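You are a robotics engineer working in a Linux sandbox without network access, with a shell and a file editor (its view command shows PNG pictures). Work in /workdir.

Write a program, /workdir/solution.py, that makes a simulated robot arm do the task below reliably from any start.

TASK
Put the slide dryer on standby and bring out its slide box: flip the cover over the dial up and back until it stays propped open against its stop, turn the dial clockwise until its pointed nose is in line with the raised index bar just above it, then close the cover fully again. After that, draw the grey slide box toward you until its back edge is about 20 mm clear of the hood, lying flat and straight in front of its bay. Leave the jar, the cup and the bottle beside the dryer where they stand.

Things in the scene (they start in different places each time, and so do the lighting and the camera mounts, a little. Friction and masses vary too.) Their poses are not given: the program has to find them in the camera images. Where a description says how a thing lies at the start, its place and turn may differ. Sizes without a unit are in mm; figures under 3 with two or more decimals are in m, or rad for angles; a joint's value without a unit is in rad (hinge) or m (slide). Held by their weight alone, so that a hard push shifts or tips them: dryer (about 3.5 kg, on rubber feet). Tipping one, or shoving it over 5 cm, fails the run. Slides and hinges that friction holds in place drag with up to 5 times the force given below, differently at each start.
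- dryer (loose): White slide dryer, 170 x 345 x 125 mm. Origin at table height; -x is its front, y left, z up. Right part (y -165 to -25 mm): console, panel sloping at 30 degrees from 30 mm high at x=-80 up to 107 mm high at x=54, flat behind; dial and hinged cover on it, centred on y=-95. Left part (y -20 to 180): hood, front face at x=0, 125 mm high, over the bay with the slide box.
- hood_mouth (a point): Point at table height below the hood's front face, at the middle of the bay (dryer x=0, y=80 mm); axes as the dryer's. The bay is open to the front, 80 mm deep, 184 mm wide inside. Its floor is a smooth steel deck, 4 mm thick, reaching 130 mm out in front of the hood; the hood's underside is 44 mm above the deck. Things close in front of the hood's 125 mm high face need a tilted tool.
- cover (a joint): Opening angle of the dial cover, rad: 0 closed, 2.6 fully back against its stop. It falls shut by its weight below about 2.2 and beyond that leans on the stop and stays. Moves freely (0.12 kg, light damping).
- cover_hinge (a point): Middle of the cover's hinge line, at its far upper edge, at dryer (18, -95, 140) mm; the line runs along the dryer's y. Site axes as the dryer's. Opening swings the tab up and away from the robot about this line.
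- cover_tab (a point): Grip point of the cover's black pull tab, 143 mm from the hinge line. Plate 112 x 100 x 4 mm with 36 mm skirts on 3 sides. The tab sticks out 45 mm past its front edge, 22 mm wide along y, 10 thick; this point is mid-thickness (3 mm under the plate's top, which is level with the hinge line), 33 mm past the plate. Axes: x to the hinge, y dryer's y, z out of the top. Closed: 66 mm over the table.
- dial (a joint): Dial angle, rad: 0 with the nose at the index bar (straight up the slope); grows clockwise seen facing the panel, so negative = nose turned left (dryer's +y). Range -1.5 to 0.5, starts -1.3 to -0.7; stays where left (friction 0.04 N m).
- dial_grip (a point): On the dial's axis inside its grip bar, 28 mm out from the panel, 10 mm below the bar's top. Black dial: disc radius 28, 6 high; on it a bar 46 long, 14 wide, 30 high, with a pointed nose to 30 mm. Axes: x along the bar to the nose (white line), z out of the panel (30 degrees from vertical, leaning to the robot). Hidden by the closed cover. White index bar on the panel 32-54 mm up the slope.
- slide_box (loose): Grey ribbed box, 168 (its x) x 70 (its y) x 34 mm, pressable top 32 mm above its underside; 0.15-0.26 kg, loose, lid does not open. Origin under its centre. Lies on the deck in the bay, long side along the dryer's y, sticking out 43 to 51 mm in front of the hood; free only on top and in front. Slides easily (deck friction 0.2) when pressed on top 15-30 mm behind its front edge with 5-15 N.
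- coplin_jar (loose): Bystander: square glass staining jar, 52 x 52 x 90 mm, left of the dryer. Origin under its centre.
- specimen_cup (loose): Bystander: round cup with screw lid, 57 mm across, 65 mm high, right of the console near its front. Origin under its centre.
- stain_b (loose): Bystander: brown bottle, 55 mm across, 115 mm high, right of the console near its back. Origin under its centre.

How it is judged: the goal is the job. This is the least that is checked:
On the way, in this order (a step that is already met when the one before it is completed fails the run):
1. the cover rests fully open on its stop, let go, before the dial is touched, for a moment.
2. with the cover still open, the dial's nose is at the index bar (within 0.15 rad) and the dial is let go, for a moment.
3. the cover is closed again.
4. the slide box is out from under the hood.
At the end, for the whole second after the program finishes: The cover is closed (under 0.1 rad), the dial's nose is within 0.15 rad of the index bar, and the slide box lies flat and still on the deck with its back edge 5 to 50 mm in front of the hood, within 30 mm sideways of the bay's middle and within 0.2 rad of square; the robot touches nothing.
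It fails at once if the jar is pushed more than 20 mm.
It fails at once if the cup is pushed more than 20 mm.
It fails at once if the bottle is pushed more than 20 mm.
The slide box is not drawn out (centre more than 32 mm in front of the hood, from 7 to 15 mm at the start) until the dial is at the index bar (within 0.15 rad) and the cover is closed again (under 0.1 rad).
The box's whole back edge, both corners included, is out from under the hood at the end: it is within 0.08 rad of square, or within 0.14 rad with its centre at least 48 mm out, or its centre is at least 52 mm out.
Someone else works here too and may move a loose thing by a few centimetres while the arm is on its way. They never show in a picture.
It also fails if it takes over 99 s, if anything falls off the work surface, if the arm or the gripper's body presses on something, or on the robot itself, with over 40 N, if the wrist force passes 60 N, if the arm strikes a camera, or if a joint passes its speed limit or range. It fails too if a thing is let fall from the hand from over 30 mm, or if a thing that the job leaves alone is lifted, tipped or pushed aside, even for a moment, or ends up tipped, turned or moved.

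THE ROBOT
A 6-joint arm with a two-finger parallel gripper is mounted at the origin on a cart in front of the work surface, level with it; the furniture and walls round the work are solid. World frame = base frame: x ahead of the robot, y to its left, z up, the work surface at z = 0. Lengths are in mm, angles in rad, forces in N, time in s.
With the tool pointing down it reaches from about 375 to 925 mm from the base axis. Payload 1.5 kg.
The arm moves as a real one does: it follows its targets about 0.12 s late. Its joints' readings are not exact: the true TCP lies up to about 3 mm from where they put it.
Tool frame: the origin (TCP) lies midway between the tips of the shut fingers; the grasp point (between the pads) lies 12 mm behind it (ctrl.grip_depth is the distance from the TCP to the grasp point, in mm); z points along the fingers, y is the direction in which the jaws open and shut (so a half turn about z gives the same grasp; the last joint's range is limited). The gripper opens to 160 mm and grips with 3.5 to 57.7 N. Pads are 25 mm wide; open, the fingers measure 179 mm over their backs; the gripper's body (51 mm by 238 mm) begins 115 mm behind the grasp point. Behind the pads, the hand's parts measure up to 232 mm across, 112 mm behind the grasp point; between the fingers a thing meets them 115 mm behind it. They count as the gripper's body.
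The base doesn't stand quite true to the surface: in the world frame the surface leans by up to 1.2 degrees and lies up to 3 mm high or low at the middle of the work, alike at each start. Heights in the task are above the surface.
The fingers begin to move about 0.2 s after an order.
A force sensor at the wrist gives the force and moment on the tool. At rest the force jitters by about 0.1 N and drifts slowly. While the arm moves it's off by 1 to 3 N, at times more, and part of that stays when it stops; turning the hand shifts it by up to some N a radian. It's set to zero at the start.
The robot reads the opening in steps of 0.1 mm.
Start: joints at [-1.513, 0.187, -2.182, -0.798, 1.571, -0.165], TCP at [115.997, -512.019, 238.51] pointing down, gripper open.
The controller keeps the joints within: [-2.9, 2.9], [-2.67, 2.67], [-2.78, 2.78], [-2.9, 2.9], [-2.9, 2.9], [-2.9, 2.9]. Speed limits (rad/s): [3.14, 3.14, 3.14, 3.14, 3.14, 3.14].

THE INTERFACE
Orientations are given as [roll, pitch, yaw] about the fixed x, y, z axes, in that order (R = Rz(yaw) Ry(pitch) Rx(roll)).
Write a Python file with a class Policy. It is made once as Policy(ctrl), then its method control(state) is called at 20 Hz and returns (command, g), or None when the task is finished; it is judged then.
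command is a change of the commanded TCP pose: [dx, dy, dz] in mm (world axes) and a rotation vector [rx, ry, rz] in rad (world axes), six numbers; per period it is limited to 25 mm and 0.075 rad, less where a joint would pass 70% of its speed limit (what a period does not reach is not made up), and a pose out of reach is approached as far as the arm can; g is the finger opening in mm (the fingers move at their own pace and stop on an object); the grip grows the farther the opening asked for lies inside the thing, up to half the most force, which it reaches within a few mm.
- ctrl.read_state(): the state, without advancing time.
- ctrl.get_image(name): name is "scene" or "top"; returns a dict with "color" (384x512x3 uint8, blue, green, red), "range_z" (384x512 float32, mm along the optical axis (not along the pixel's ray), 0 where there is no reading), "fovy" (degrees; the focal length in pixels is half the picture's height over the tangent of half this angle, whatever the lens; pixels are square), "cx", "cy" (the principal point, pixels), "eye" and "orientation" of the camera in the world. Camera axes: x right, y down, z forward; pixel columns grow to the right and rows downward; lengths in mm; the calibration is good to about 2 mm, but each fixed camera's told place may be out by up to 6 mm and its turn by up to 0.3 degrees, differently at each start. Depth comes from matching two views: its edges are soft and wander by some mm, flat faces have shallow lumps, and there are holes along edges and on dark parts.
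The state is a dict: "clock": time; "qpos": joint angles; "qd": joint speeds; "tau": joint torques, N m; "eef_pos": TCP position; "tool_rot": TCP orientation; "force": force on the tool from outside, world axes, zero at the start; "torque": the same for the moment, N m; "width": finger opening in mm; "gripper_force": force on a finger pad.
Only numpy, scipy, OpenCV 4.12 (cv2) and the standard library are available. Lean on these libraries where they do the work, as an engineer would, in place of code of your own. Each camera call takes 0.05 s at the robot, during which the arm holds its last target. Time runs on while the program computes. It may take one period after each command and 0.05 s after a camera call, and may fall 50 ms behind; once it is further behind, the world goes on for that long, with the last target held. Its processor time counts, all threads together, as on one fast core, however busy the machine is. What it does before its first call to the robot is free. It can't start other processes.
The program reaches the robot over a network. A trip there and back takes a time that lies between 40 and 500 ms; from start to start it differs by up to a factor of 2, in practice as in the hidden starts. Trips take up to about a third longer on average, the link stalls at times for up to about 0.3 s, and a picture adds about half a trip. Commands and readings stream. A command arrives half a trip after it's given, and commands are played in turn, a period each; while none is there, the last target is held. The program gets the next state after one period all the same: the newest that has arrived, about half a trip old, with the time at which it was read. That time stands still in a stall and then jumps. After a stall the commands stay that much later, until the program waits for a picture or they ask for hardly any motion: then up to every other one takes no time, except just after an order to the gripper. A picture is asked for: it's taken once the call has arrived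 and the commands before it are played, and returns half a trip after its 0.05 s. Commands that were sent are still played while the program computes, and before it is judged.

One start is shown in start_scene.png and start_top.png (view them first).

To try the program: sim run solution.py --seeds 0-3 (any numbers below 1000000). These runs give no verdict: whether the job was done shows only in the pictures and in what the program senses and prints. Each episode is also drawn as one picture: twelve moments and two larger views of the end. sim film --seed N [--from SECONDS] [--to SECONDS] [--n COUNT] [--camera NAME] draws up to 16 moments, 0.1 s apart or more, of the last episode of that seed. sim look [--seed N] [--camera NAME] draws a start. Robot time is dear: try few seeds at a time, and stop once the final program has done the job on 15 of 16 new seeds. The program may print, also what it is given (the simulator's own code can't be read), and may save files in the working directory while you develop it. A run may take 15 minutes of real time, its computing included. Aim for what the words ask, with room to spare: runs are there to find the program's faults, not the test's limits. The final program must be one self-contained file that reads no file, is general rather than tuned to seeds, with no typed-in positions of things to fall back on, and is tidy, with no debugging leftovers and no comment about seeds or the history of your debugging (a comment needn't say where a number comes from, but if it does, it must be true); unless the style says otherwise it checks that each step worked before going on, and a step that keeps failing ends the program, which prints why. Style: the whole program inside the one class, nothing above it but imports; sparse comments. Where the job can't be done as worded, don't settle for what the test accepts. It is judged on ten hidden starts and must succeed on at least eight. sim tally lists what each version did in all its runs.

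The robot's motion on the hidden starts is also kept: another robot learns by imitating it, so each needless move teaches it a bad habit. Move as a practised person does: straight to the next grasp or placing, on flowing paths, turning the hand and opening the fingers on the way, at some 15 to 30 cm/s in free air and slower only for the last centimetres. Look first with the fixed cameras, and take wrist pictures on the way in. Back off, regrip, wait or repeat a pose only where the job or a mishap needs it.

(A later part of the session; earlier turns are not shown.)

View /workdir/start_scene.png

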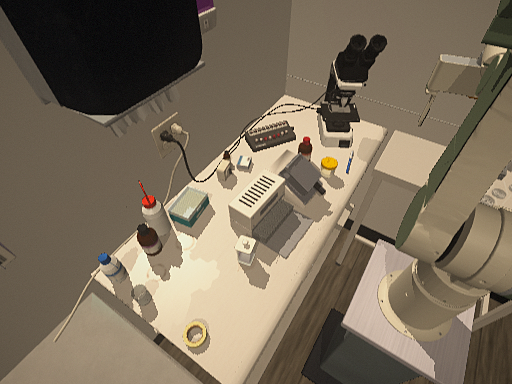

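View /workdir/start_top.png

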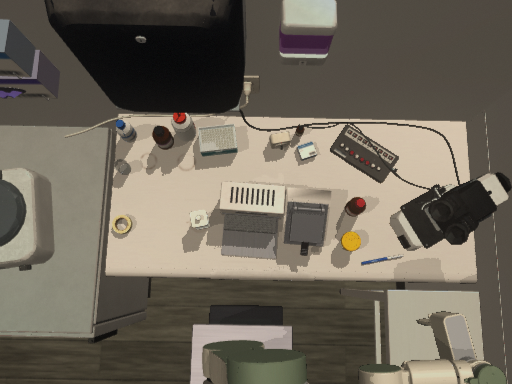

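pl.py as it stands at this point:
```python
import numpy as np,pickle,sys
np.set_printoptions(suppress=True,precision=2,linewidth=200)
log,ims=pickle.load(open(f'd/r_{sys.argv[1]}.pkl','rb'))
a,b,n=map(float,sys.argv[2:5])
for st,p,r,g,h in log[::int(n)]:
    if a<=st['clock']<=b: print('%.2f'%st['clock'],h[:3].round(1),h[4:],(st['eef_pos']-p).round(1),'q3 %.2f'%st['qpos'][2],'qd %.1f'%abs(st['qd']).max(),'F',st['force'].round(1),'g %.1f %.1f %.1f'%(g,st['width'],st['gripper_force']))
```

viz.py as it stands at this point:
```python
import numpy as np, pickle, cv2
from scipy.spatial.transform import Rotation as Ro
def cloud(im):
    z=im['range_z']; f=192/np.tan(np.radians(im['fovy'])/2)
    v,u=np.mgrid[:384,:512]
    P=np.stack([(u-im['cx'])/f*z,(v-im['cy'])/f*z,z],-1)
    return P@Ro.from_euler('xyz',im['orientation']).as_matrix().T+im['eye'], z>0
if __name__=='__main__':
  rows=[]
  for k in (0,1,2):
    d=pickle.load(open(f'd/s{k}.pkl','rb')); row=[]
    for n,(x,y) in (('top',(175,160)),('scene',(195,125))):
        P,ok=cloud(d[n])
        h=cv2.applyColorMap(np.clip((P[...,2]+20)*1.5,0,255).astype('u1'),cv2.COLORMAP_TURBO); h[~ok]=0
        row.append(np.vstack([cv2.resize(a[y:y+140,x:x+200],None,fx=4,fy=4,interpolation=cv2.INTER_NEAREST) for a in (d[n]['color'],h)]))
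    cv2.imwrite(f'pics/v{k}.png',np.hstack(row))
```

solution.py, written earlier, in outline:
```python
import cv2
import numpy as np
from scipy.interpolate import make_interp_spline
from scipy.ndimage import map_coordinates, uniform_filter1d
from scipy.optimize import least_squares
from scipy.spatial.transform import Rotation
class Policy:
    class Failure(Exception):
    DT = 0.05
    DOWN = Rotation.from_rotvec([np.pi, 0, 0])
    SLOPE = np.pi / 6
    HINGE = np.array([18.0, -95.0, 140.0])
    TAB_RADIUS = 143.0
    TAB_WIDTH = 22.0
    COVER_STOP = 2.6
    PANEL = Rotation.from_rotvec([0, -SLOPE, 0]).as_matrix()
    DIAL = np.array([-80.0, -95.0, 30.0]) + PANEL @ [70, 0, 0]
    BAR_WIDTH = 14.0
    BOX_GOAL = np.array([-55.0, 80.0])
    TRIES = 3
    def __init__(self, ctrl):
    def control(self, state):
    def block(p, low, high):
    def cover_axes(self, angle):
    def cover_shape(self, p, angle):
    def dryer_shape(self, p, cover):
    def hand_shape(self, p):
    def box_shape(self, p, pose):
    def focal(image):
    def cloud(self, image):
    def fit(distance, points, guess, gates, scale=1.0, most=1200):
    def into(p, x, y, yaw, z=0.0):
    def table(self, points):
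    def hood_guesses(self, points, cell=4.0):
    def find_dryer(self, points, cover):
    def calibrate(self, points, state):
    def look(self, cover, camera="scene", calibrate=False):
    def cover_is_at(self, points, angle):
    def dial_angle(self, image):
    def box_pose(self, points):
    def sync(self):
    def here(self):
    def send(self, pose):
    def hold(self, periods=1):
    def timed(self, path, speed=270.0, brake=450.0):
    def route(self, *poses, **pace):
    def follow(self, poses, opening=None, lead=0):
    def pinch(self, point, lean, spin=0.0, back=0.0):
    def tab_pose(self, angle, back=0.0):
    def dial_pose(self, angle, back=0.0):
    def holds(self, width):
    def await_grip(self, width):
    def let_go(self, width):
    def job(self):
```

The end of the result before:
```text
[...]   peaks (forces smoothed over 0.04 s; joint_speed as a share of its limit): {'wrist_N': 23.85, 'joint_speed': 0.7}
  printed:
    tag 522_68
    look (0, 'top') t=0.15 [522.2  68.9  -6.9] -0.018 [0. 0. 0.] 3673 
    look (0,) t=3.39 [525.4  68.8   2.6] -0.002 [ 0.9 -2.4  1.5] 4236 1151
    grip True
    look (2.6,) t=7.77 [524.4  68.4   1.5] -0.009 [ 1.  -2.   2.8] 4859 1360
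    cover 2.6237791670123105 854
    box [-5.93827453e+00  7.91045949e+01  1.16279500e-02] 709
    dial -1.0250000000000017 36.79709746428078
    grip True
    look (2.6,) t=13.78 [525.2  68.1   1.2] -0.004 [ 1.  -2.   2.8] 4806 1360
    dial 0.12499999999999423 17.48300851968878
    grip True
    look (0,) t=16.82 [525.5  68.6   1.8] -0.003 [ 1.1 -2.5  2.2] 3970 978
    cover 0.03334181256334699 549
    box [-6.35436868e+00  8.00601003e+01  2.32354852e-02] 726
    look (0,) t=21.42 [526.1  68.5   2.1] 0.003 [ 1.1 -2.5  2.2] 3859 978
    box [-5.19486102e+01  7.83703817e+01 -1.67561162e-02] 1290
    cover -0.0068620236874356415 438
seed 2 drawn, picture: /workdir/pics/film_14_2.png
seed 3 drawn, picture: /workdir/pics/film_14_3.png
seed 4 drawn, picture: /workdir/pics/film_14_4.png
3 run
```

```bash
cd /workdir; python pl.py 522_68 3.3 22 2; cat > a9.py <<'E'
import pickle,cv2,numpy as np,sys
from viz import *
rows=[]
up=np.array([np.cos(np.pi/6),0,.5]); nn=np.array([-.5,0,np.cos(np.pi/6)]); 
for k in (2,3):
  row=[]
  for t in sys.argv[1:]:
        log,ims=pickle.load(open(f'd/r_{t}.pkl','rb')); o,A,sh=ims[k][3:]
        im=ims[k][1]; f=192/np.tan(np.radians(im['fovy'])/2)
        s,y=np.meshgrid(np.arange(130,30,-1/3),np.arange(50,-50,-1/3),indexing='ij')
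        p=np.array([-80,-95,30])+s[...,None]*up+y[...,None]*[0,1,0]+38*nn
        c=(o+p@A.T+sh-im['eye'])@Ro.from_euler('xyz',im['orientation']).as_matrix()
        r=cv2.remap(im['color'],(c[...,0]/c[...,2]*f+im['cx']).astype('f4'),(c[...,1]/c[...,2]*f+im['cy']).astype('f4'),cv2.INTER_LINEAR)
        r=cv2.convertScaleAbs(r,alpha=1.8); r[180,::4]=(0,255,0); r[::4,150]=(0,255,0)
        P,ok=cloud(im); l=(P[ok]-sh-o)@A-[-80,-95,30]; s,y,n=l@up,l[:,1],l@nn
        r2=np.zeros_like(r); m=(s>30)&(s<130)&(abs(y)<50)&(n<60)&(n>-10)
        col=cv2.applyColorMap(np.clip((n[m]+10)*4.5,0,255).astype('u1'),cv2.COLORMAP_TURBO)[:,0]
        for a,b,c in zip(s[m],y[m],col): cv2.circle(r2,(int((50-b)*3),int((130-a)*3)),3,c.tolist(),-1)
        r2[180,::4]=(0,255,0); r2[::4,150]=(0,255,0)
        row.append(np.vstack([r,r2]))
  rows.append(np.hstack(row))
cv2.imwrite('pics/m.png',np.vstack(rows))
E
python a9.py 558_30 544_34 522_68
```

View /workdir/pics/m.png

View /workdir/pics/film_14_4.png

```text
3.56 [-107.7  -98.7  112.2] [0.01 0.01] [-0.3 -0.6  4.2] q3 -2.62 qd 0.0 F [ 1.3 -0.1  0.1] g 46.0 46.0 0.0
3.66 [-107.1  -98.   101.6] [0.01 0.01] [-1.  -1.5 14.4] q3 -2.62 qd 0.0 F [ 1.3  0.1 -0. ] g 46.0 46.0 0.0
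3.76 [-106.2  -97.    86.3] [0.01 0.01] [-1.3 -2.8 28.8] q3 -2.62 qd 0.1 F [0.9 0.3 0.3] g 46.0 46.0 0.0
3.86 [-105.4  -96.2   72.6] [0. 0.] [-0.8 -4.3 38.3] q3 -2.62 qd 0.4 F [ 0.8 -0.3  1.2] g 46.0 46.0 0.0
3.96 [-104.8  -95.5   62.8] [0. 0.] [-0.6 -4.5 36.9] q3 -2.62 qd 0.6 F [ 0.6 -0.4  0.3] g 46.0 46.0 0.0
3.97 [-104.5  -95.2   56.8] [0. 0.] [-0.8 -4.9 41.7] q3 -2.62 qd 0.7 F [ 1.  -0.7  0.3] g 21.7 46.0 0.0
3.97 [-104.4  -95.    54.6] [0. 0.] [-0.9 -5.  43.9] q3 -2.62 qd 0.7 F [ 1.  -0.7  0.3] g 21.7 46.0 0.0
4.26 [-104.3  -95.    54.4] [0. 0.] [-3.7 -1.7  9.3] q3 -2.63 qd 0.1 F [ 0.7  0.  -1.8] g 21.7 46.0 0.0
4.36 [-104.3  -95.    54.4] [0. 0.] [ 0.2 -2.  11. ] q3 -2.62 qd 0.3 F [1.3 0.1 1.9] g 21.7 46.0 0.0
4.45 [-104.3  -95.    54.4] [0. 0.] [-0.1 -1.4  5.1] q3 -2.62 qd 0.3 F [ 0.8 -0.5 -0.4] g 21.7 46.0 0.0
4.55 [-104.3  -95.    54.4] [0. 0.] [-1.3 -0.6 -0.3] q3 -2.62 qd 0.1 F [ 0.9  0.2 -1.1] g 21.7 39.1 0.0
4.66 [-104.3  -95.    54.4] [0. 0.] [-1.  -0.5 -1.1] q3 -2.62 qd 0.0 F [ 1.3  0.  -0.3] g 21.7 24.3 0.0
4.76 [-104.7  -95.    55. ] [0. 0.] [-0.3 -0.6 -1.3] q3 -2.62 qd 0.0 F [ 1.2 -0.1  0.6] g 21.7 22.0 2.7
4.86 [-107.4  -95.    59.9] [0. 0.] [ 2.4 -0.5 -6.3] q3 -2.62 qd 0.0 F [ 1.1 -0.4  0.3] g 21.7 21.9 10.0
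4.96 [-113.1  -95.    71.8] [0. 0.] [  7.9  -0.4 -18.3] q3 -2.62 qd 0.0 F [ 1.2 -0.1  0.2] g 21.7 21.9 10.1
5.06 [-119.4  -95.    89.9] [0.01 0.  ] [ 13.9  -0.1 -36.5] q3 -2.62 qd 0.0 F [ 1.3 -0.3 -0.5] g 21.7 21.9 10.1
5.15 [-123.4  -95.   110. ] [0.02 0.  ] [ 17.2   0.1 -55.8] q3 -2.62 qd 0.1 F [ 1.5  0.2 -2.3] g 21.7 21.9 10.1
5.25 [-124.5  -95.   130.3] [0.03 0.  ] [ 15.    0.3 -70.7] q3 -2.63 qd 0.4 F [ 3.  -1.7 -2.5] g 21.7 21.9 10.1
5.36 [-122.6  -95.   150.5] [0.04 0.  ] [  6.5   0.4 -77.2] q3 -2.65 qd 0.7 F [ 2.  -1.3 -2.3] g 21.7 21.9 10.1
5.45 [-117.9  -95.   170. ] [0.06 0.  ] [ -3.9   0.4 -79.9] q3 -2.66 qd 0.9 F [ 1.3 -2.4 -2.8] g 21.7 21.9 10.3
5.56 [-110.7  -95.   188.5] [0.08 0.  ] [-15.3   0.3 -76. ] q3 -2.67 qd 1.0 F [ 1.3 -1.9 -2.1] g 21.7 21.9 10.5
5.66 [-101.   -95.   205.6] [0.11 0.  ] [-25.9   0.2 -72.2] q3 -2.67 qd 0.9 F [ 2.3 -2.1 -1.8] g 21.7 21.9 10.8
5.75 [-89.2 -95.  221.2] [0.14 0.  ] [-35.9   0.1 -69.1] q3 -2.66 qd 0.8 F [ 2.7 -3.1 -1.8] g 21.7 21.9 10.9
5.86 [-75.6 -95.  234.9] [0.16 0.  ] [-44.5  -0.  -61.7] q3 -2.64 qd 0.7 F [ 1.9 -4.1 -2.4] g 21.7 21.9 10.9
5.96 [-60.4 -95.  246.6] [0.19 0.  ] [-52.5  -0.2 -55.3] q3 -2.61 qd 0.5 F [ 1.4 -3.3 -2.4] g 21.7 21.9 10.9
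6.04 [-43.8 -95.  256.3] [0.22 0.  ] [-61.4  -0.2 -51. ] q3 -2.59 qd 0.4 F [ 0.8 -2.7 -2.1] g 21.7 21.9 10.9
6.15 [-26.2 -95.  263.7] [0.25 0.  ] [-66.8  -0.4 -42.1] q3 -2.56 qd 0.3 F [-5.1 -1.9  2. ] g 21.7 21.9 10.9
6.24 [ -7.7 -95.  268.8] [0.29 0.  ] [-71.6  -0.6 -34.3] q3 -2.53 qd 0.3 F [-7.1 -1.5  6.4] g 21.7 21.9 10.6
6.35 [ 11.5 -95.  271.5] [0.31 0.  ] [-73.9  -0.7 -24. ] q3 -2.50 qd 0.3 F [-5.2 -2.4  4.1] g 21.7 21.9 10.4
6.45 [ 31.1 -95.  271.7] [0.34 0.  ] [-76.2  -0.8 -13.9] q3 -2.47 qd 0.3 F [-3.5 -2.1  4.8] g 21.7 21.9 10.2
6.55 [ 50.1 -95.  269.3] [0.36 0.  ] [-76.5  -0.9  -3.5] q3 -2.44 qd 0.4 F [-2.1 -1.8  6.9] g 21.7 21.9 10.0
6.66 [ 65.7 -95.  265.4] [0.37 0.  ] [-71.3  -1.    6.1] q3 -2.41 qd 0.4 F [-2.3 -2.1  7.5] g 21.7 21.9 10.0
6.75 [ 77.  -95.  261.4] [0.38 0.  ] [-64.6  -1.1  12.7] q3 -2.39 qd 0.5 F [-1.5 -1.6  7.8] g 21.7 21.9 9.9
6.86 [ 84.1 -95.  258.3] [0.38 0.  ] [-50.1  -1.1  15.8] q3 -2.36 qd 0.5 F [-0.1 -1.3  7.8] g 21.7 21.9 9.9
6.96 [ 87.2 -95.  256.8] [0.38 0.  ] [-34.5  -1.   14.5] q3 -2.32 qd 0.5 F [ 2.3 -1.8  8.5] g 46.0 21.9 9.8
7.06 [ 87.6 -95.  256.5] [0.38 0.  ] [-19.8  -0.9  10.4] q3 -2.30 qd 0.4 F [ 3.  -1.8  8.3] g 46.0 21.9 9.8
7.16 [ 87.6 -95.  256.5] [0.38 0.  ] [-9.1 -0.8  6.1] q3 -2.27 qd 0.3 F [ 3.5 -1.8  7.1] g 46.0 21.9 9.9
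7.25 [ 87.6 -95.  256.5] [0.38 0.  ] [-3.1 -0.8  3.1] q3 -2.26 qd 0.1 F [ 3.8 -1.7  6.8] g 46.0 21.9 9.9
7.36 [ 87.6 -95.  256.5] [0.38 0.  ] [ 0.  -0.7  1.5] q3 -2.25 qd 0.0 F [ 3.9 -1.7  6.5] g 46.0 21.9 10.0
7.46 [ 89.2 -93.9 258.1] [ 0.38 -0.01] [-2.   0.6 -2.9] q3 -2.25 qd 0.1 F [ 0.1  1.  -2.7] g 38.0 30.2 0.0
7.94 [ 87.5 -94.  262. ] [ 0.38 -0.01] [ 0.7 -0.2 -5.6] q3 -2.25 qd 0.0 F [ 1.  -0.  -0.3] g 38.0 46.0 0.0
8.04 [ 82.7 -94.4 272.5] [ 0.38 -0.  ] [  5.5   0.3 -16.1] q3 -2.25 qd 0.0 F [ 1.1  0.2 -0.2] g 38.0 46.0 0.0
8.15 [ 69.7 -94.8 285.3] [ 0.38 -0.02] [ 18.    0.8 -28.3] q3 -2.25 qd 0.1 F [ 1.2 -0.2 -0.5] g 38.0 46.0 0.0
8.25 [ 46.4 -95.  291.5] [ 0.38 -0.05] [ 39.    1.2 -30.4] q3 -2.25 qd 0.3 F [ 1.6  0.3 -0.9] g 38.0 40.0 0.0
8.34 [ 21.1 -95.  291.1] [ 0.38 -0.1 ] [ 59.5   0.6 -19.5] q3 -2.26 qd 0.5 F [ 1.9  0.2 -0.6] g 38.0 38.3 0.0
8.45 [ -0.6 -95.  283.2] [ 0.38 -0.18] [67.5 -0.5  3.7] q3 -2.28 qd 0.6 F [ 1.6 -0.2  1.4] g 38.0 38.1 0.0
8.55 [-15.6 -95.  268.3] [ 0.38 -0.29] [59.7 -0.8 25.2] q3 -2.34 qd 0.7 F [ 0.3 -0.3  0.7] g 38.0 38.0 0.0
8.65 [-24.6 -95.  250. ] [ 0.38 -0.41] [43.8 -0.8 42.4] q3 -2.41 qd 0.8 F [ 0.4 -0.3  0.7] g 38.0 38.0 0.0
8.74 [-30.1 -95.  230.2] [ 0.38 -0.52] [30.9 -0.9 55.5] q3 -2.47 qd 1.1 F [-0.1  0.1  0.7] g 38.0 38.0 0.0
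8.84 [-35.1 -95.  210. ] [ 0.39 -0.64] [21.4 -1.  61.4] q3 -2.53 qd 1.2 F [-0.2  0.9  0.7] g 38.0 38.0 0.0
8.95 [-40.1 -95.  189.6] [ 0.4  -0.75] [17.2 -1.3 61.6] q3 -2.59 qd 1.2 F [1.5 0.8 0.4] g 38.0 38.0 0.0
9.05 [-45. -95. 169.] [ 0.43 -0.85] [17.4 -1.6 62.4] q3 -2.63 qd 1.4 F [0.3 0.3 0.9] g 38.0 38.0 0.0
9.15 [-49.1 -95.  148.3] [ 0.47 -0.93] [17.7 -1.8 63.1] q3 -2.67 qd 1.8 F [1.6 0.  1.2] g 38.0 38.0 0.0
9.25 [-49.2 -95.  127.9] [ 0.51 -0.99] [13.8 -2.1 63.1] q3 -2.71 qd 2.1 F [ 1.7 -0.3 -0.3] g 38.0 38.0 0.0
9.35 [-44.5 -95.  110.2] [ 0.52 -1.02] [ 4.9 -2.3 61.4] q3 -2.74 qd 2.2 F [1.  0.4 0.6] g 38.0 38.0 0.0
9.45 [-37.7 -95.   96.7] [ 0.52 -1.03] [-4.1 -2.5 57.4] q3 -2.76 qd 2.1 F [1.  0.4 1.3] g 38.0 38.0 0.0
9.54 [-32.2 -95.   87.3] [ 0.52 -1.03] [-11.   -2.4  46.1] q3 -2.75 qd 1.4 F [-0.  -0.1  0.8] g 38.0 38.0 0.0
9.64 [-28.9 -95.   81.6] [ 0.52 -1.03] [-11.8  -2.   31.1] q3 -2.72 qd 0.6 F [ 1.   0.7 -0.6] g 10.0 38.0 0.0
9.75 [-27.7 -95.   79.5] [ 0.52 -1.03] [-5.3 -2.1 20.9] q3 -2.68 qd 0.3 F [1.3 0.5 0.1] g 10.0 38.0 0.0
9.84 [-27.6 -95.   79.3] [ 0.52 -1.03] [ 0.2 -2.2 15.6] q3 -2.66 qd 0.2 F [1.5 0.1 0.3] g 10.0 38.0 0.0
9.94 [-27.6 -95.   79.3] [ 0.52 -1.03] [ 2.5 -1.6 11. ] q3 -2.65 qd 0.1 F [ 1.5  0.4 -0. ] g 10.0 38.0 0.0
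10.03 [-27.6 -95.   79.3] [ 0.52 -1.03] [ 2.7 -1.3  9.1] q3 -2.64 qd 0.0 F [ 0.9  0.3 -0.2] g 10.0 32.4 0.0
10.15 [-27.6 -95.   79.3] [ 0.52 -1.02] [0.9 0.6 7.2] q3 -2.65 qd 0.1 F [-9.6  5.   1.3] g 10.0 14.0 20.3
10.25 [-27.6 -95.   79.3] [ 0.52 -0.99] [1.1 0.5 7.3] q3 -2.65 qd 0.0 F [-7.3  4.1  2.2] g 10.0 13.9 28.4
10.34 [-27.6 -95.   79.3] [ 0.52 -0.91] [1.1 0.6 7.3] q3 -2.65 qd 0.0 F [-7.3  3.8  2. ] g 10.0 13.9 28.4
10.45 [-27.6 -95.   79.3] [ 0.52 -0.79] [1.1 0.5 7.3] q3 -2.65 qd 0.2 F [-7.3  3.8  1.7] g 10.0 13.9 28.4
10.55 [-27.6 -95.   79.3] [ 0.52 -0.65] [1.2 0.5 7.3] q3 -2.65 qd 0.6 F [-6.9  3.2  2. ] g 10.0 13.9 28.4
10.65 [-27.6 -95.   79.3] [ 0.52 -0.51] [1.2 0.5 7.3] q3 -2.65 qd 1.1 F [-6.7  1.6  2.6] g 10.0 13.9 28.4
10.74 [-27.6 -95.   79.3] [ 0.52 -0.38] [1.3 0.4 7.4] q3 -2.65 qd 1.3 F [-6.7  0.8  3. ] g 10.0 13.9 28.4
10.85 [-27.6 -95.   79.3] [ 0.52 -0.25] [1.5 0.3 7.4] q3 -2.65 qd 1.3 F [-6.5  1.7  3. ] g 10.0 13.9 28.4
10.95 [-27.6 -95.   79.3] [ 0.52 -0.14] [1.6 0.1 7.5] q3 -2.65 qd 1.4 F [-5.2  1.   2.7] g 10.0 13.9 28.4
11.03 [-27.6 -95.   79.3] [ 0.52 -0.06] [ 1.6 -0.   7.5] q3 -2.65 qd 1.3 F [-5.2  0.9  3. ] g 10.0 13.9 28.4
11.15 [-27.6 -95.   79.3] [ 0.52 -0.02] [ 1.7 -0.2  7.6] q3 -2.65 qd 1.1 F [-5.1  0.3  2.5] g 10.0 13.9 28.4
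11.25 [-27.6 -95.   79.3] [ 0.52 -0.  ] [ 1.7 -0.4  7.6] q3 -2.65 qd 0.8 F [-5.3  0.4  2.1] g 10.0 13.9 28.4
11.35 [-27.6 -95.   79.3] [0.52 0.  ] [ 1.7 -0.5  7.6] q3 -2.65 qd 0.6 F [-5.6 -0.   2.1] g 38.0 13.9 28.4
11.45 [-27.6 -95.   79.3] [0.52 0.  ] [ 1.7 -0.5  7.6] q3 -2.65 qd 0.3 F [-5.   0.4  2.3] g 38.0 13.9 28.4
11.54 [-27.6 -95.   79.3] [0.52 0.  ] [ 1.7 -0.5  7.6] q3 -2.65 qd 0.1 F [-5.4  0.2  2. ] g 38.0 13.9 28.4
11.64 [-27.6 -95.   79.3] [0.52 0.  ] [ 1.8 -0.6  7.6] q3 -2.65 qd 0.1 F [-0.3 -1.  -1. ] g 38.0 14.7 0.0
11.75 [-28.5 -95.   80.7] [0.52 0.  ] [ 3.  -0.3  6.4] q3 -2.65 qd 0.0 F [ 1.  -0.1  0.1] g 46.0 30.8 0.0
11.84 [-32.4 -95.   87.5] [0.52 0.  ] [ 6.7 -0.5 -0.7] q3 -2.65 qd 0.0 F [ 1.  -0.2  0.1] g 46.0 37.0 0.0
11.95 [-40.  -95.  101.1] [0.52 0.  ] [ 13.9  -0.5 -14.4] q3 -2.65 qd 0.0 F [ 1.1 -0.2  0. ] g 46.0 37.9 0.0
12.04 [-47.9 -95.  121.8] [0.51 0.  ] [ 19.7  -0.2 -34.2] q3 -2.65 qd 0.1 F [ 1.3 -0.5 -1.4] g 46.0 38.8 0.0
12.15 [-49.2 -95.  146. ] [0.48 0.  ] [ 15.8   0.1 -50.1] q3 -2.68 qd 0.4 F [ 1.1 -0.2 -0.9] g 46.0 45.2 0.0
12.25 [-44.9 -95.  169.6] [0.43 0.  ] [  3.2   0.1 -59.8] q3 -2.72 qd 0.6 F [ 0.7  0.7 -1. ] g 46.0 45.9 0.0
12.35 [-39. -95. 194.] [0.4 0. ] [-11.    0.3 -66.9] q3 -2.76 qd 1.5 F [ 0.1 -0.5 -0.9] g 46.0 46.0 0.0
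12.45 [-32.8 -95.  219.4] [0.38 0.  ] [-17.3  -0.2 -69.6] q3 -2.77 qd 2.1 F [ 0.6 -0.8  0.6] g 46.0 46.0 0.0
12.55 [-26.1 -95.  244.9] [0.38 0.  ] [-20.7   0.  -75.8] q3 -2.75 qd 2.2 F [ 1.1 -0.4 -0.4] g 46.0 46.0 0.0
12.65 [-15.  -95.  268.6] [0.38 0.  ] [-27.3   0.3 -79.8] q3 -2.72 qd 2.2 F [ 1.5  0.2 -0.8] g 46.0 46.0 0.0
12.75 [  4.1 -95.  285.6] [0.38 0.  ] [-40.6   0.6 -71.8] q3 -2.67 qd 1.9 F [-0.1  0.   0.3] g 46.0 46.0 0.0
12.84 [ 28.9 -95.  291.9] [0.38 0.  ] [-58.8   0.7 -54.2] q3 -2.63 qd 1.6 F [ 0.2 -0.1  0.5] g 46.0 46.0 0.0
12.95 [ 52.5 -95.  290.7] [0.38 0.  ] [-69.5   0.6 -28.1] q3 -2.56 qd 1.2 F [-0.8 -0.4  0.8] g 46.0 46.0 0.0
13.05 [ 70.8 -95.  284.8] [0.38 0.  ] [-67.2   0.   -5.6] q3 -2.48 qd 0.8 F [-0.3  0.2  2.5] g 46.0 46.0 0.0
13.13 [ 81.1 -95.  274.4] [0.38 0.  ] [-56.9  -0.5  10.2] q3 -2.42 qd 0.7 F [ 0.9 -0.4  1. ] g 46.0 46.0 0.0
13.25 [ 85.5 -95.  264.4] [0.38 0.  ] [-35.2  -0.9  16.2] q3 -2.35 qd 0.5 F [1.6 0.2 0.4] g 46.0 46.0 0.0
13.35 [ 87.9 -95.  258.3] [0.38 0.  ] [-21.1  -1.   13.7] q3 -2.31 qd 0.5 F [0.8 0.4 0.9] g 21.7 46.0 0.0
13.44 [ 88.8 -95.  256.1] [0.38 0.  ] [-13.5  -0.9   5.5] q3 -2.29 qd 0.4 F [2.2 0.1 0.8] g 21.7 46.0 0.0
13.54 [ 87.6 -95.4 256.1] [0.38 0.01] [-10.1  -0.6  -5.5] q3 -2.29 qd 0.3 F [ 1.  -0.1 -1.3] g 21.7 46.0 0.0
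13.93 [ 86.6 -95.  257. ] [0.38 0.  ] [ -1.5   0.2 -11.4] q3 -2.28 qd 0.0 F [-3.3  3.4 -0.2] g 21.7 22.3 23.3
14.03 [ 77.9 -95.  261. ] [0.38 0.  ] [  7.3   0.2 -15.5] q3 -2.28 qd 0.0 F [-4.9  3.4  0.7] g 21.7 22.3 24.2
14.13 [ 62.  -95.  266.4] [0.37 0.  ] [ 23.2   0.2 -21.1] q3 -2.28 qd 0.0 F [-5.8  3.5  0.7] g 21.7 22.3 23.2
14.22 [ 42.4 -95.  270.5] [0.35 0.  ] [ 40.9   0.3 -24.7] q3 -2.28 qd 0.2 F [ 2.3  1.6 -5.2] g 21.7 22.3 22.5
14.33 [ 22.5 -95.  271.9] [0.33 0.  ] [ 49.3   0.1 -21.1] q3 -2.31 qd 0.4 F [ 1.6  0.9 -6.2] g 21.7 22.3 21.3
14.43 [  2.9 -95.  270.6] [0.3 0. ] [ 52.7  -0.1 -14.7] q3 -2.34 qd 0.5 F [ 2.2  0.7 -5.1] g 21.7 22.1 18.7
14.53 [-16.1 -95.  266.8] [0.27 0.  ] [53.7 -0.3 -7.4] q3 -2.38 qd 0.5 F [ 1.8  0.3 -5.7] g 21.7 22.1 16.8
14.62 [-34.4 -95.  260.6] [0.24 0.  ] [53.6 -0.5  0. ] q3 -2.41 qd 0.5 F [ 2.  1. -7.] g 21.7 22.0 15.2
14.72 [-51.7 -95.  252. ] [0.21 0.  ] [51.5 -0.6  7.5] q3 -2.44 qd 0.4 F [ 3.3  0.9 -9.4] g 21.7 22.0 13.9
14.82 [-67.8 -95.  241.3] [0.18 0.  ] [47.4 -0.8 14.5] q3 -2.47 qd 0.4 F [ 4.8 -0.8 -9.6] g 21.7 22.0 13.5
14.93 [-82.4 -95.  228.5] [0.15 0.  ] [44.7 -1.  21.7] q3 -2.49 qd 0.3 F [ 6.2 -0.5 -9.2] g 21.7 22.0 13.8
15.03 [-95.3 -95.  213.7] [0.12 0.  ] [40.9 -1.1 28.3] q3 -2.52 qd 0.3 F [ 3.8  0.3 -2.6] g 21.7 22.0 13.8
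15.13 [-106.1  -95.   197.2] [0.1 0. ] [37.2 -1.3 34.5] q3 -2.55 qd 0.3 F [-2.3  2.6  6.4] g 21.7 22.0 14.5
15.22 [-114.7  -95.   179.2] [0.07 0.  ] [32.7 -1.4 40.3] q3 -2.57 qd 0.3 F [-1.9  1.3  3.3] g 21.7 22.0 15.7
15.33 [-120.7  -95.   160. ] [0.05 0.  ] [23.9 -1.4 41.5] q3 -2.61 qd 0.3 F [-1.4  0.8  3.7] g 21.7 22.0 17.4
15.43 [-123.9  -95.   139.9] [0.03 0.  ] [17.5 -1.5 45.6] q3 -2.63 qd 0.5 F [-1.9  1.5  3.6] g 21.7 22.1 18.3
15.53 [-124.3  -95.   119.7] [0.02 0.  ] [ 9.3 -1.5 46. ] q3 -2.66 qd 0.7 F [-1.8  1.   2.4] g 21.7 22.1 19.3
15.63 [-122.1  -95.   101.3] [0.01 0.  ] [ 1.8 -1.4 45. ] q3 -2.68 qd 0.8 F [-1.2  1.2  1.7] g 21.7 22.1 20.2
15.73 [-118.4  -95.    86.1] [0.01 0.  ] [-4.4 -1.3 41.2] q3 -2.69 qd 0.9 F [-2.1  2.4  1.8] g 21.7 22.1 20.8
15.83 [-114.2  -95.    74.1] [0. 0.] [-8.7 -1.1 33.1] q3 -2.69 qd 0.9 F [-1.3  3.7  1.2] g 21.7 22.1 21.0
15.93 [-110.1  -95.    65.1] [0. 0.] [-10.4  -0.9  23.8] q3 -2.69 qd 0.8 F [2.3 3.5 1.4] g 21.7 22.1 20.8
15.98 [-107.  -95.   59.] [0. 0.] [-11.7  -0.8  22. ] q3 -2.68 qd 0.7 F [2.1 2.9 1.1] g 21.7 22.1 20.6
16.13 [-105.   -95.    55.5] [0. 0.] [-7.5 -0.5  6.5] q3 -2.66 qd 0.5 F [2.4 3.3 1.6] g 21.7 22.1 19.9
16.23 [-104.3  -95.    54.4] [0. 0.] [-4.7 -0.4 -0.2] q3 -2.65 qd 0.2 F [1.7 3.8 2.3] g 46.0 22.1 19.6
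16.33 [-104.3  -95.    54.4] [0. 0.] [-2.2 -0.3 -5.1] q3 -2.64 qd 0.2 F [3.1 4.4 2.3] g 46.0 22.1 19.4
16.43 [-104.3  -95.    54.4] [0. 0.] [-0.4 -0.3 -8.4] q3 -2.64 qd 0.1 F [2.8 4.6 2.6] g 46.0 22.1 19.0
16.53 [-104.3  -95.    54.4] [0. 0.] [ 0.2 -0.3 -9.5] q3 -2.63 qd 0.0 F [-0.1  5.1  7.7] g 46.0 22.1 19.0
16.93 [-104.8  -95.4   55.5] [0. 0.] [ -0.9  -1.7 -11.8] q3 -2.63 qd 0.0 F [ 0.7 -0.2 -0.1] g 46.0 46.0 0.0
17.03 [-104.7  -95.3   63.3] [0. 0.] [ -1.2  -1.2 -19.5] q3 -2.63 qd 0.0 F [ 0.8 -0.3  0. ] g 46.0 46.0 0.0
17.14 [-104.6  -95.2   78.7] [0. 0.] [ -1.4  -1.  -34.5] q3 -2.63 qd 0.1 F [ 0.7 -0.2 -0.2] g 46.0 46.0 0.0
17.24 [-102.1  -89.2   98.7] [ 0.01 -0.  ] [ -5.4  -6.4 -51.9] q3 -2.64 qd 0.3 F [ 1.2 -0.3 -1.4] g 0.0 46.0 0.0
17.33 [-94.6 -70.6 111.1] [ 0.04 -0.  ] [-13.2 -24.7 -55.8] q3 -2.64 qd 0.6 F [ 1.2  0.4 -0.3] g 0.0 46.0 0.0
17.43 [-85.5 -48.  115. ] [ 0.08 -0.01] [-22.8 -46.5 -44.6] q3 -2.64 qd 0.9 F [-0.3 -1.6 -1.7] g 0.0 46.0 0.0
17.53 [-76.4 -25.1 115.4] [ 0.11 -0.01] [-25.4 -62.  -23.7] q3 -2.63 qd 0.6 F [ 0.2 -1.2  1.8] g 0.0 46.0 0.0
17.64 [-67.1  -2.2 114. ] [ 0.15 -0.01] [-24.4 -64.9  -8.8] q3 -2.63 qd 0.5 F [ 1.2 -1.6  1. ] g 0.0 36.4 0.0
17.74 [-57.7  20.4 111.2] [ 0.19 -0.02] [-25.2 -65.   -3.1] q3 -2.64 qd 0.7 F [ 1.9 -0.2  0.9] g 0.0 17.4 0.0
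17.84 [-48.1  42.5 106.2] [ 0.22 -0.02] [-27.1 -63.8   0.6] q3 -2.64 qd 0.8 F [ 0.1 -1.   0.6] g 0.0 2.7 0.0
17.94 [-38.7  61.6  96.6] [ 0.26 -0.02] [-27.9 -60.    7.7] q3 -2.63 qd 0.8 F [ 0.9 -0.  -0. ] g 0.0 0.5 0.0
18.04 [-31.3  72.6  81.5] [ 0.28 -0.02] [-25.4 -48.6  19.5] q3 -2.61 qd 0.8 F [ 0.6 -0.4  1.2] g 0.0 0.5 0.0
18.14 [-25.7  77.7  66.3] [ 0.29 -0.02] [-20.8 -32.1  29. ] q3 -2.59 qd 0.8 F [0.7 0.5 1. ] g 0.0 0.5 0.0
18.23 [-21.6  79.6  54.3] [ 0.3  -0.02] [-17.  -18.7  32.6] q3 -2.57 qd 0.8 F [1.5 1.  0.6] g 0.0 0.5 0.0
18.33 [-19.   79.8  46.1] [ 0.3  -0.02] [-12.6  -7.1  23.8] q3 -2.54 qd 0.8 F [ 1.3  0.4 -1.1] g 0.0 0.5 0.0
18.44 [-17.6  79.8  41.9] [ 0.3  -0.02] [-9.2 -2.  10.9] q3 -2.51 qd 0.5 F [ 0.7  0.2 -0.2] g 0.0 0.5 0.0
18.54 [-17.4  79.8  41. ] [ 0.3  -0.02] [-5.9 -0.6  0.3] q3 -2.48 qd 0.3 F [ 0.7  0.2 -0.4] g 0.0 0.5 0.0
18.64 [-17.9  79.8  40.7] [ 0.3  -0.02] [-0.2 -0.3 -2.8] q3 -2.47 qd 0.2 F [-1.6 -0.6 14.7] g 0.0 0.5 7.2
18.74 [-22.   79.8  40.9] [ 0.3  -0.02] [ 7.2 -0.  -3.2] q3 -2.46 qd 0.1 F [-3.9 -0.9 23.2] g 0.0 0.5 11.7
18.84 [-27.8  79.8  41.2] [ 0.3  -0.02] [13.8  0.  -3.5] q3 -2.46 qd 0.0 F [-4.3 -0.9 23.5] g 0.0 0.5 11.7
18.93 [-33.8  79.9  41.2] [ 0.3  -0.02] [19.6 -0.1 -3.6] q3 -2.46 qd 0.1 F [ 1.7 -0.2 16.7] g 0.0 0.5 8.3
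19.02 [-39.7  79.9  41.1] [ 0.3  -0.01] [22.8 -0.5 -3.3] q3 -2.47 qd 0.2 F [ 4.5 -0.1 13.6] g 0.0 0.5 6.7
19.14 [-45.6  79.9  40.9] [ 0.3  -0.01] [21.8 -0.7 -3.2] q3 -2.49 qd 0.2 F [ 4.7 -0.4 13.8] g 0.0 0.5 6.9
19.24 [-51.5  79.9  40.8] [ 0.3  -0.01] [21.9 -0.7 -3. ] q3 -2.50 qd 0.3 F [ 4.2 -0.3 14.2] g 0.0 0.5 7.1
19.33 [-57.4  80.   40.7] [ 0.3 -0. ] [22.6 -0.7 -2.9] q3 -2.52 qd 0.3 F [ 4.7 -1.  15. ] g 0.0 0.5 7.4
19.44 [-62.6  80.   40.6] [ 0.3 -0. ] [21.7 -0.7 -2.8] q3 -2.53 qd 0.3 F [ 4.1 -0.4 15.4] g 0.0 0.5 7.7
19.54 [-66.1  80.   40.5] [ 0.3 -0. ] [19.5 -0.7 -2.7] q3 -2.55 qd 0.3 F [ 4.7 -0.2 15.8] g 0.0 0.5 8.0
19.64 [-67.8  80.   40.5] [ 0.3 -0. ] [15.5 -0.6 -2.6] q3 -2.56 qd 0.3 F [ 5.2 -0.5 16.6] g 0.0 0.5 8.4
19.74 [-68.   80.   40.8] [0.3 0. ] [11.  -0.6 -2.9] q3 -2.58 qd 0.2 F [ 4.6 -0.8 17.4] g 0.0 0.5 8.9
19.83 [-68.   80.   45.2] [0.3 0. ] [ 8.2 -0.5 -7.2] q3 -2.58 qd 0.1 F [ 5.  -0.7 18.6] g 0.0 0.5 9.1
19.93 [-68.  80.  57.] [0.3 0. ] [  6.6  -0.3 -19. ] q3 -2.59 qd 0.0 F [ 5.1 -0.2 18.5] g 0.0 0.5 9.2
20.04 [-68.   79.7  76.6] [0.3 0. ] [  5.3   0.2 -38.5] q3 -2.59 qd 0.1 F [ 5.2 -0.5 14.1] g 0.0 0.5 7.3
20.13 [-68.8  73.2  99.7] [0.29 0.  ] [  1.7   6.8 -61.2] q3 -2.60 qd 0.4 F [ 1.7  0.2 -0.4] g 0.0 0.5 0.3
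20.24 [-70.7  56.1 116.9] [0.25 0.  ] [  1.   23.9 -66.7] q3 -2.62 qd 0.7 F [ 0.9  0.1 -0.8] g 0.0 0.5 0.0
20.33 [-73.2  34.4 127.2] [0.21 0.  ] [  3.   45.3 -58.5] q3 -2.64 qd 1.1 F [ 0.2  1.3 -0.4] g 0.0 0.5 0.0
20.43 [-75.8  11.5 133.7] [0.16 0.  ] [  5.1  60.2 -42.1] q3 -2.66 qd 1.3 F [0.8 1.5 0.3] g 0.0 0.5 0.0
20.54 [-78.3 -10.8 138.4] [0.12 0.  ] [  6.5  62.9 -27.7] q3 -2.67 qd 1.5 F [ 0.7 -0.2  0.9] g 0.0 0.5 0.0
20.63 [-80.5 -30.1 142.2] [0.08 0.  ] [  6.3  61.7 -21.6] q3 -2.67 qd 1.4 F [ 0.1 -1.2  1.3] g 0.0 0.5 0.0
20.74 [-82.2 -45.6 145.2] [0.05 0.  ] [  4.3  53.7 -19. ] q3 -2.65 qd 1.5 F [ 0.3 -0.8 -0.2] g 0.0 0.5 0.0
20.84 [-83.6 -57.3 147.5] [0.03 0.  ] [  3.1  43.6 -16.7] q3 -2.63 qd 1.3 F [ 0.7 -0.4  0. ] g 0.0 0.5 0.0
20.94 [-84.4 -65.1 149. ] [0.01 0.  ] [  1.9  32.8 -14.4] q3 -2.60 qd 1.1 F [ 0.2 -1.1 -0.3] g 0.0 0.5 0.0
21.04 [-84.9 -69.1 149.8] [0. 0.] [  0.5  22.  -12.5] q3 -2.58 qd 0.8 F [ 0.1 -0.7  0.1] g 0.0 0.5 0.0
21.14 [-85. -70. 150.] [0. 0.] [ -1.   11.9 -10.8] q3 -2.56 qd 0.6 F [ 0.9 -0.4  0.3] g 0.0 0.5 0.0
```

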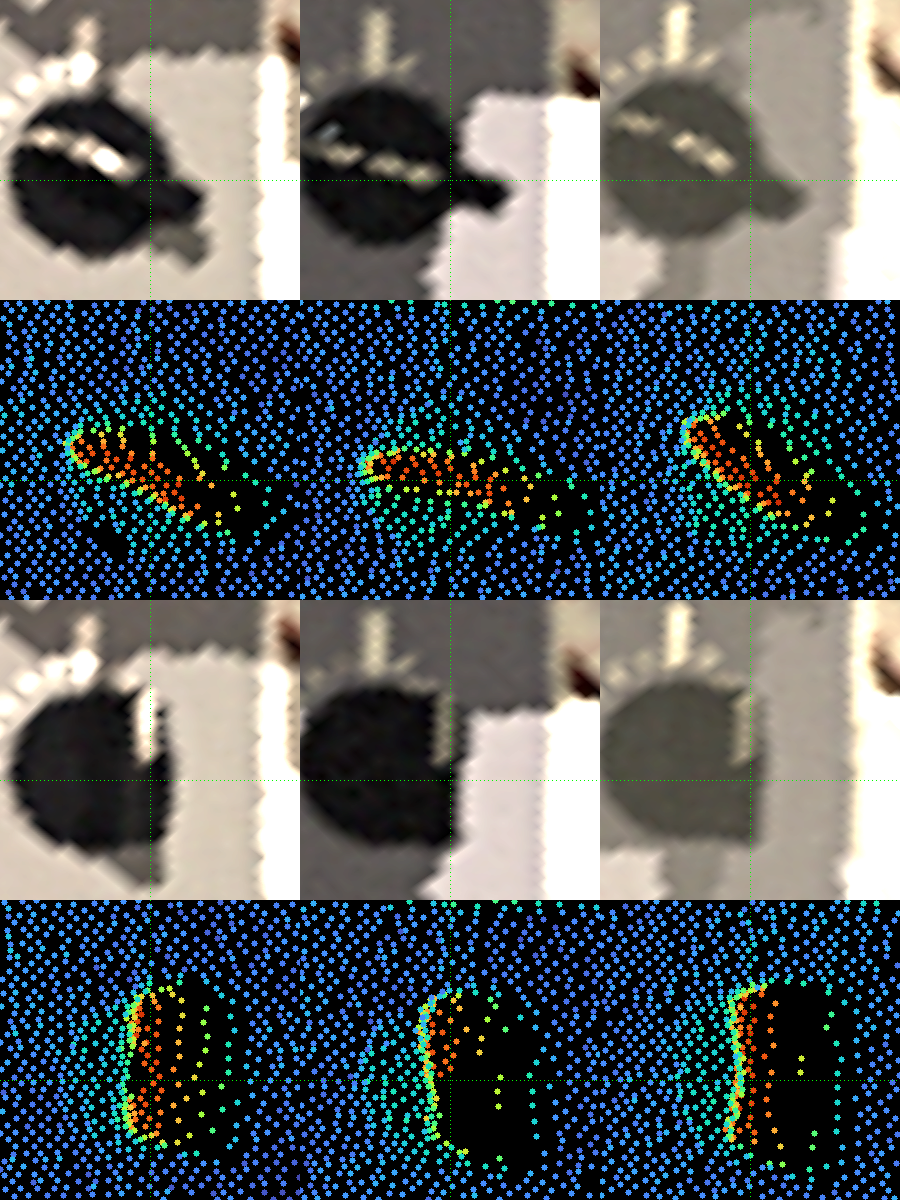

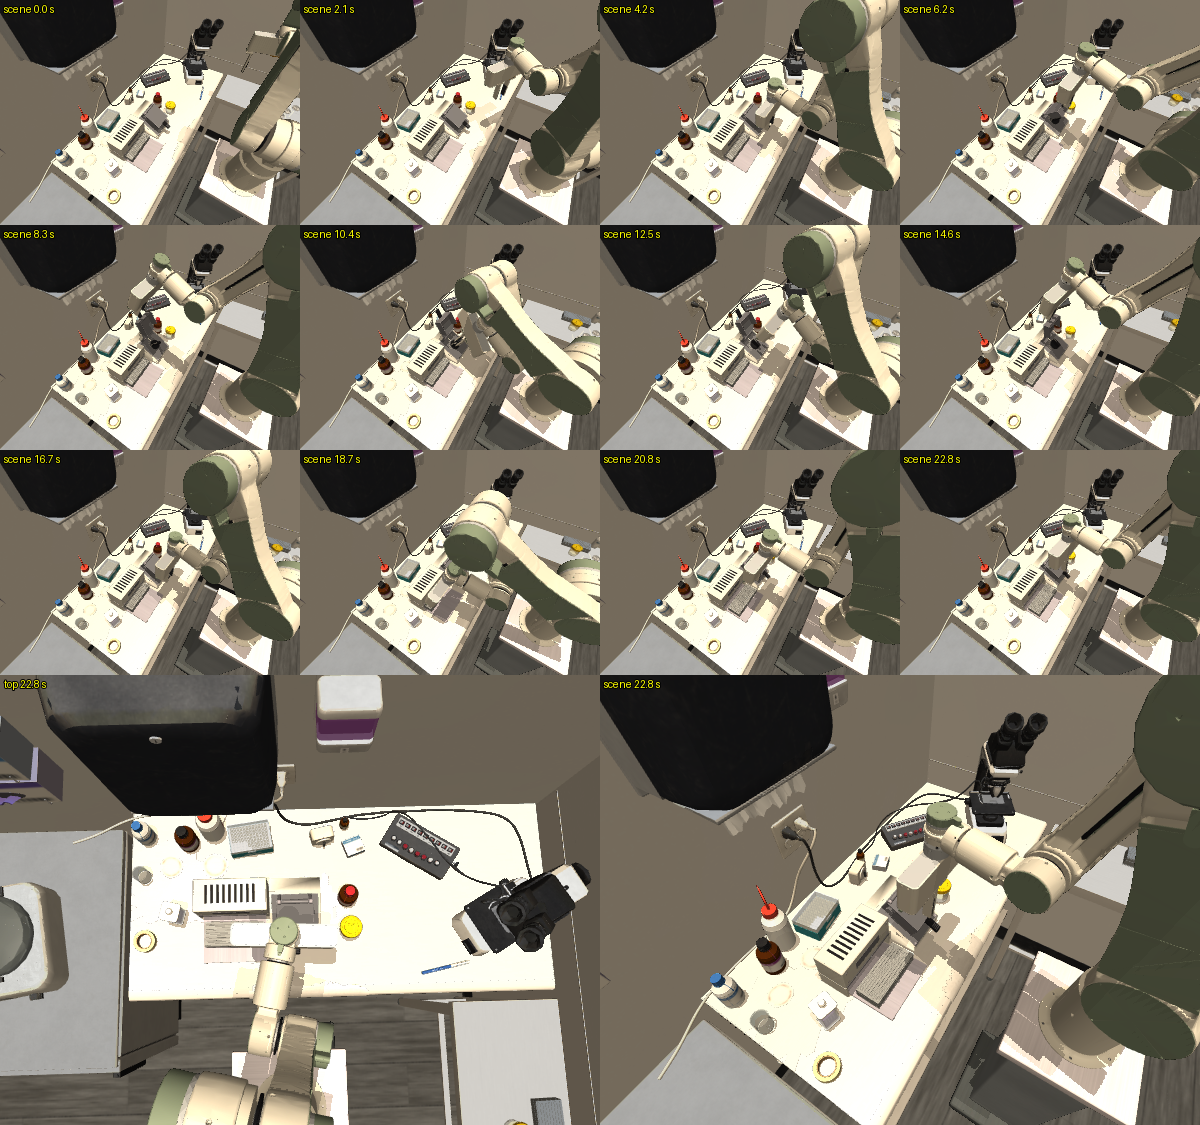

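```bash
cd /workdir; cat > b1.py <<'E'
import pickle,numpy as np,glob,time
from solution import Policy
np.set_printoptions(suppress=True,precision=3)
s=Policy.__new__(Policy)
def bar(p,q):
    l=s.into(p,q[1],q[2],-q[0])
    return np.maximum(s.block(l,[-23,-7,0],[30,7,38]),(l[:,0]-30+abs(l[:,1]))*.707)
for f in sorted(glob.glob('d/r_*')):
    log,ims=pickle.load(open(f,'rb'))
    for k in (2,3):
        if len(ims[k])<4: continue
        s.origin,s.axes,s.camera_shift=ims[k][3:]
        p=(s.cloud(ims[k][1])-s.camera_shift-s.origin)@s.axes
        p=(p-s.DIAL)@s.PANEL; p=p[(np.hypot(p[:,0],p[:,1])<34)&(p[:,2]>14)&(p[:,2]<46)]
        A=np.arange(-1.5,.51,.1); a=A[np.argmin([np.minimum(abs(bar(p,[a,0,0])),5).sum() for a in A])]
        print(f,k,len(p),round(a,2),s.fit(bar,p,np.array([a,0,0]),(8,5),[.05,1,1]),end=' '); s.dial_angle(ims[k][1])
E
python b1.py
```

```text
d/r_522_68.pkl 2 90 -0.8 (array([-0.936,  1.618, -2.463]), 83) dial -1.0250000000000017 36.79709746428078
d/r_522_68.pkl 3 112 0.0 (array([ 0.018,  2.603, -2.   ]), 106) dial 0.12499999999999423 17.48300851968878
d/r_537_-28.pkl 2 78 -1.2 (array([-1.286,  2.454, -1.028]), 73) dial -1.2500000000000009 86.77775178639064
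d/r_544_34.pkl 2 74 -1.4 (array([-1.423,  0.907, -1.556]), 67) dial -1.2750000000000008 54.223179518628754
d/r_544_34.pkl 3 74 -0.1 (array([-0.121, -0.717, -0.389]), 64) dial 0.12499999999999423 29.993779335406703
d/r_558_30.pkl 2 88 -1.1 (array([-1.163,  1.858, -1.069]), 81) dial -1.0750000000000015 108.31741621146713
d/r_558_30.pkl 3 96 0.1 (array([ 0.044,  3.636, -1.339]), 80) dial -0.02500000000000524 85.03254440658841
d/r_563_25.pkl 2 79 -0.8 (array([-0.886,  1.807, -0.802]), 69) dial -0.9750000000000019 34.47648496383731
```

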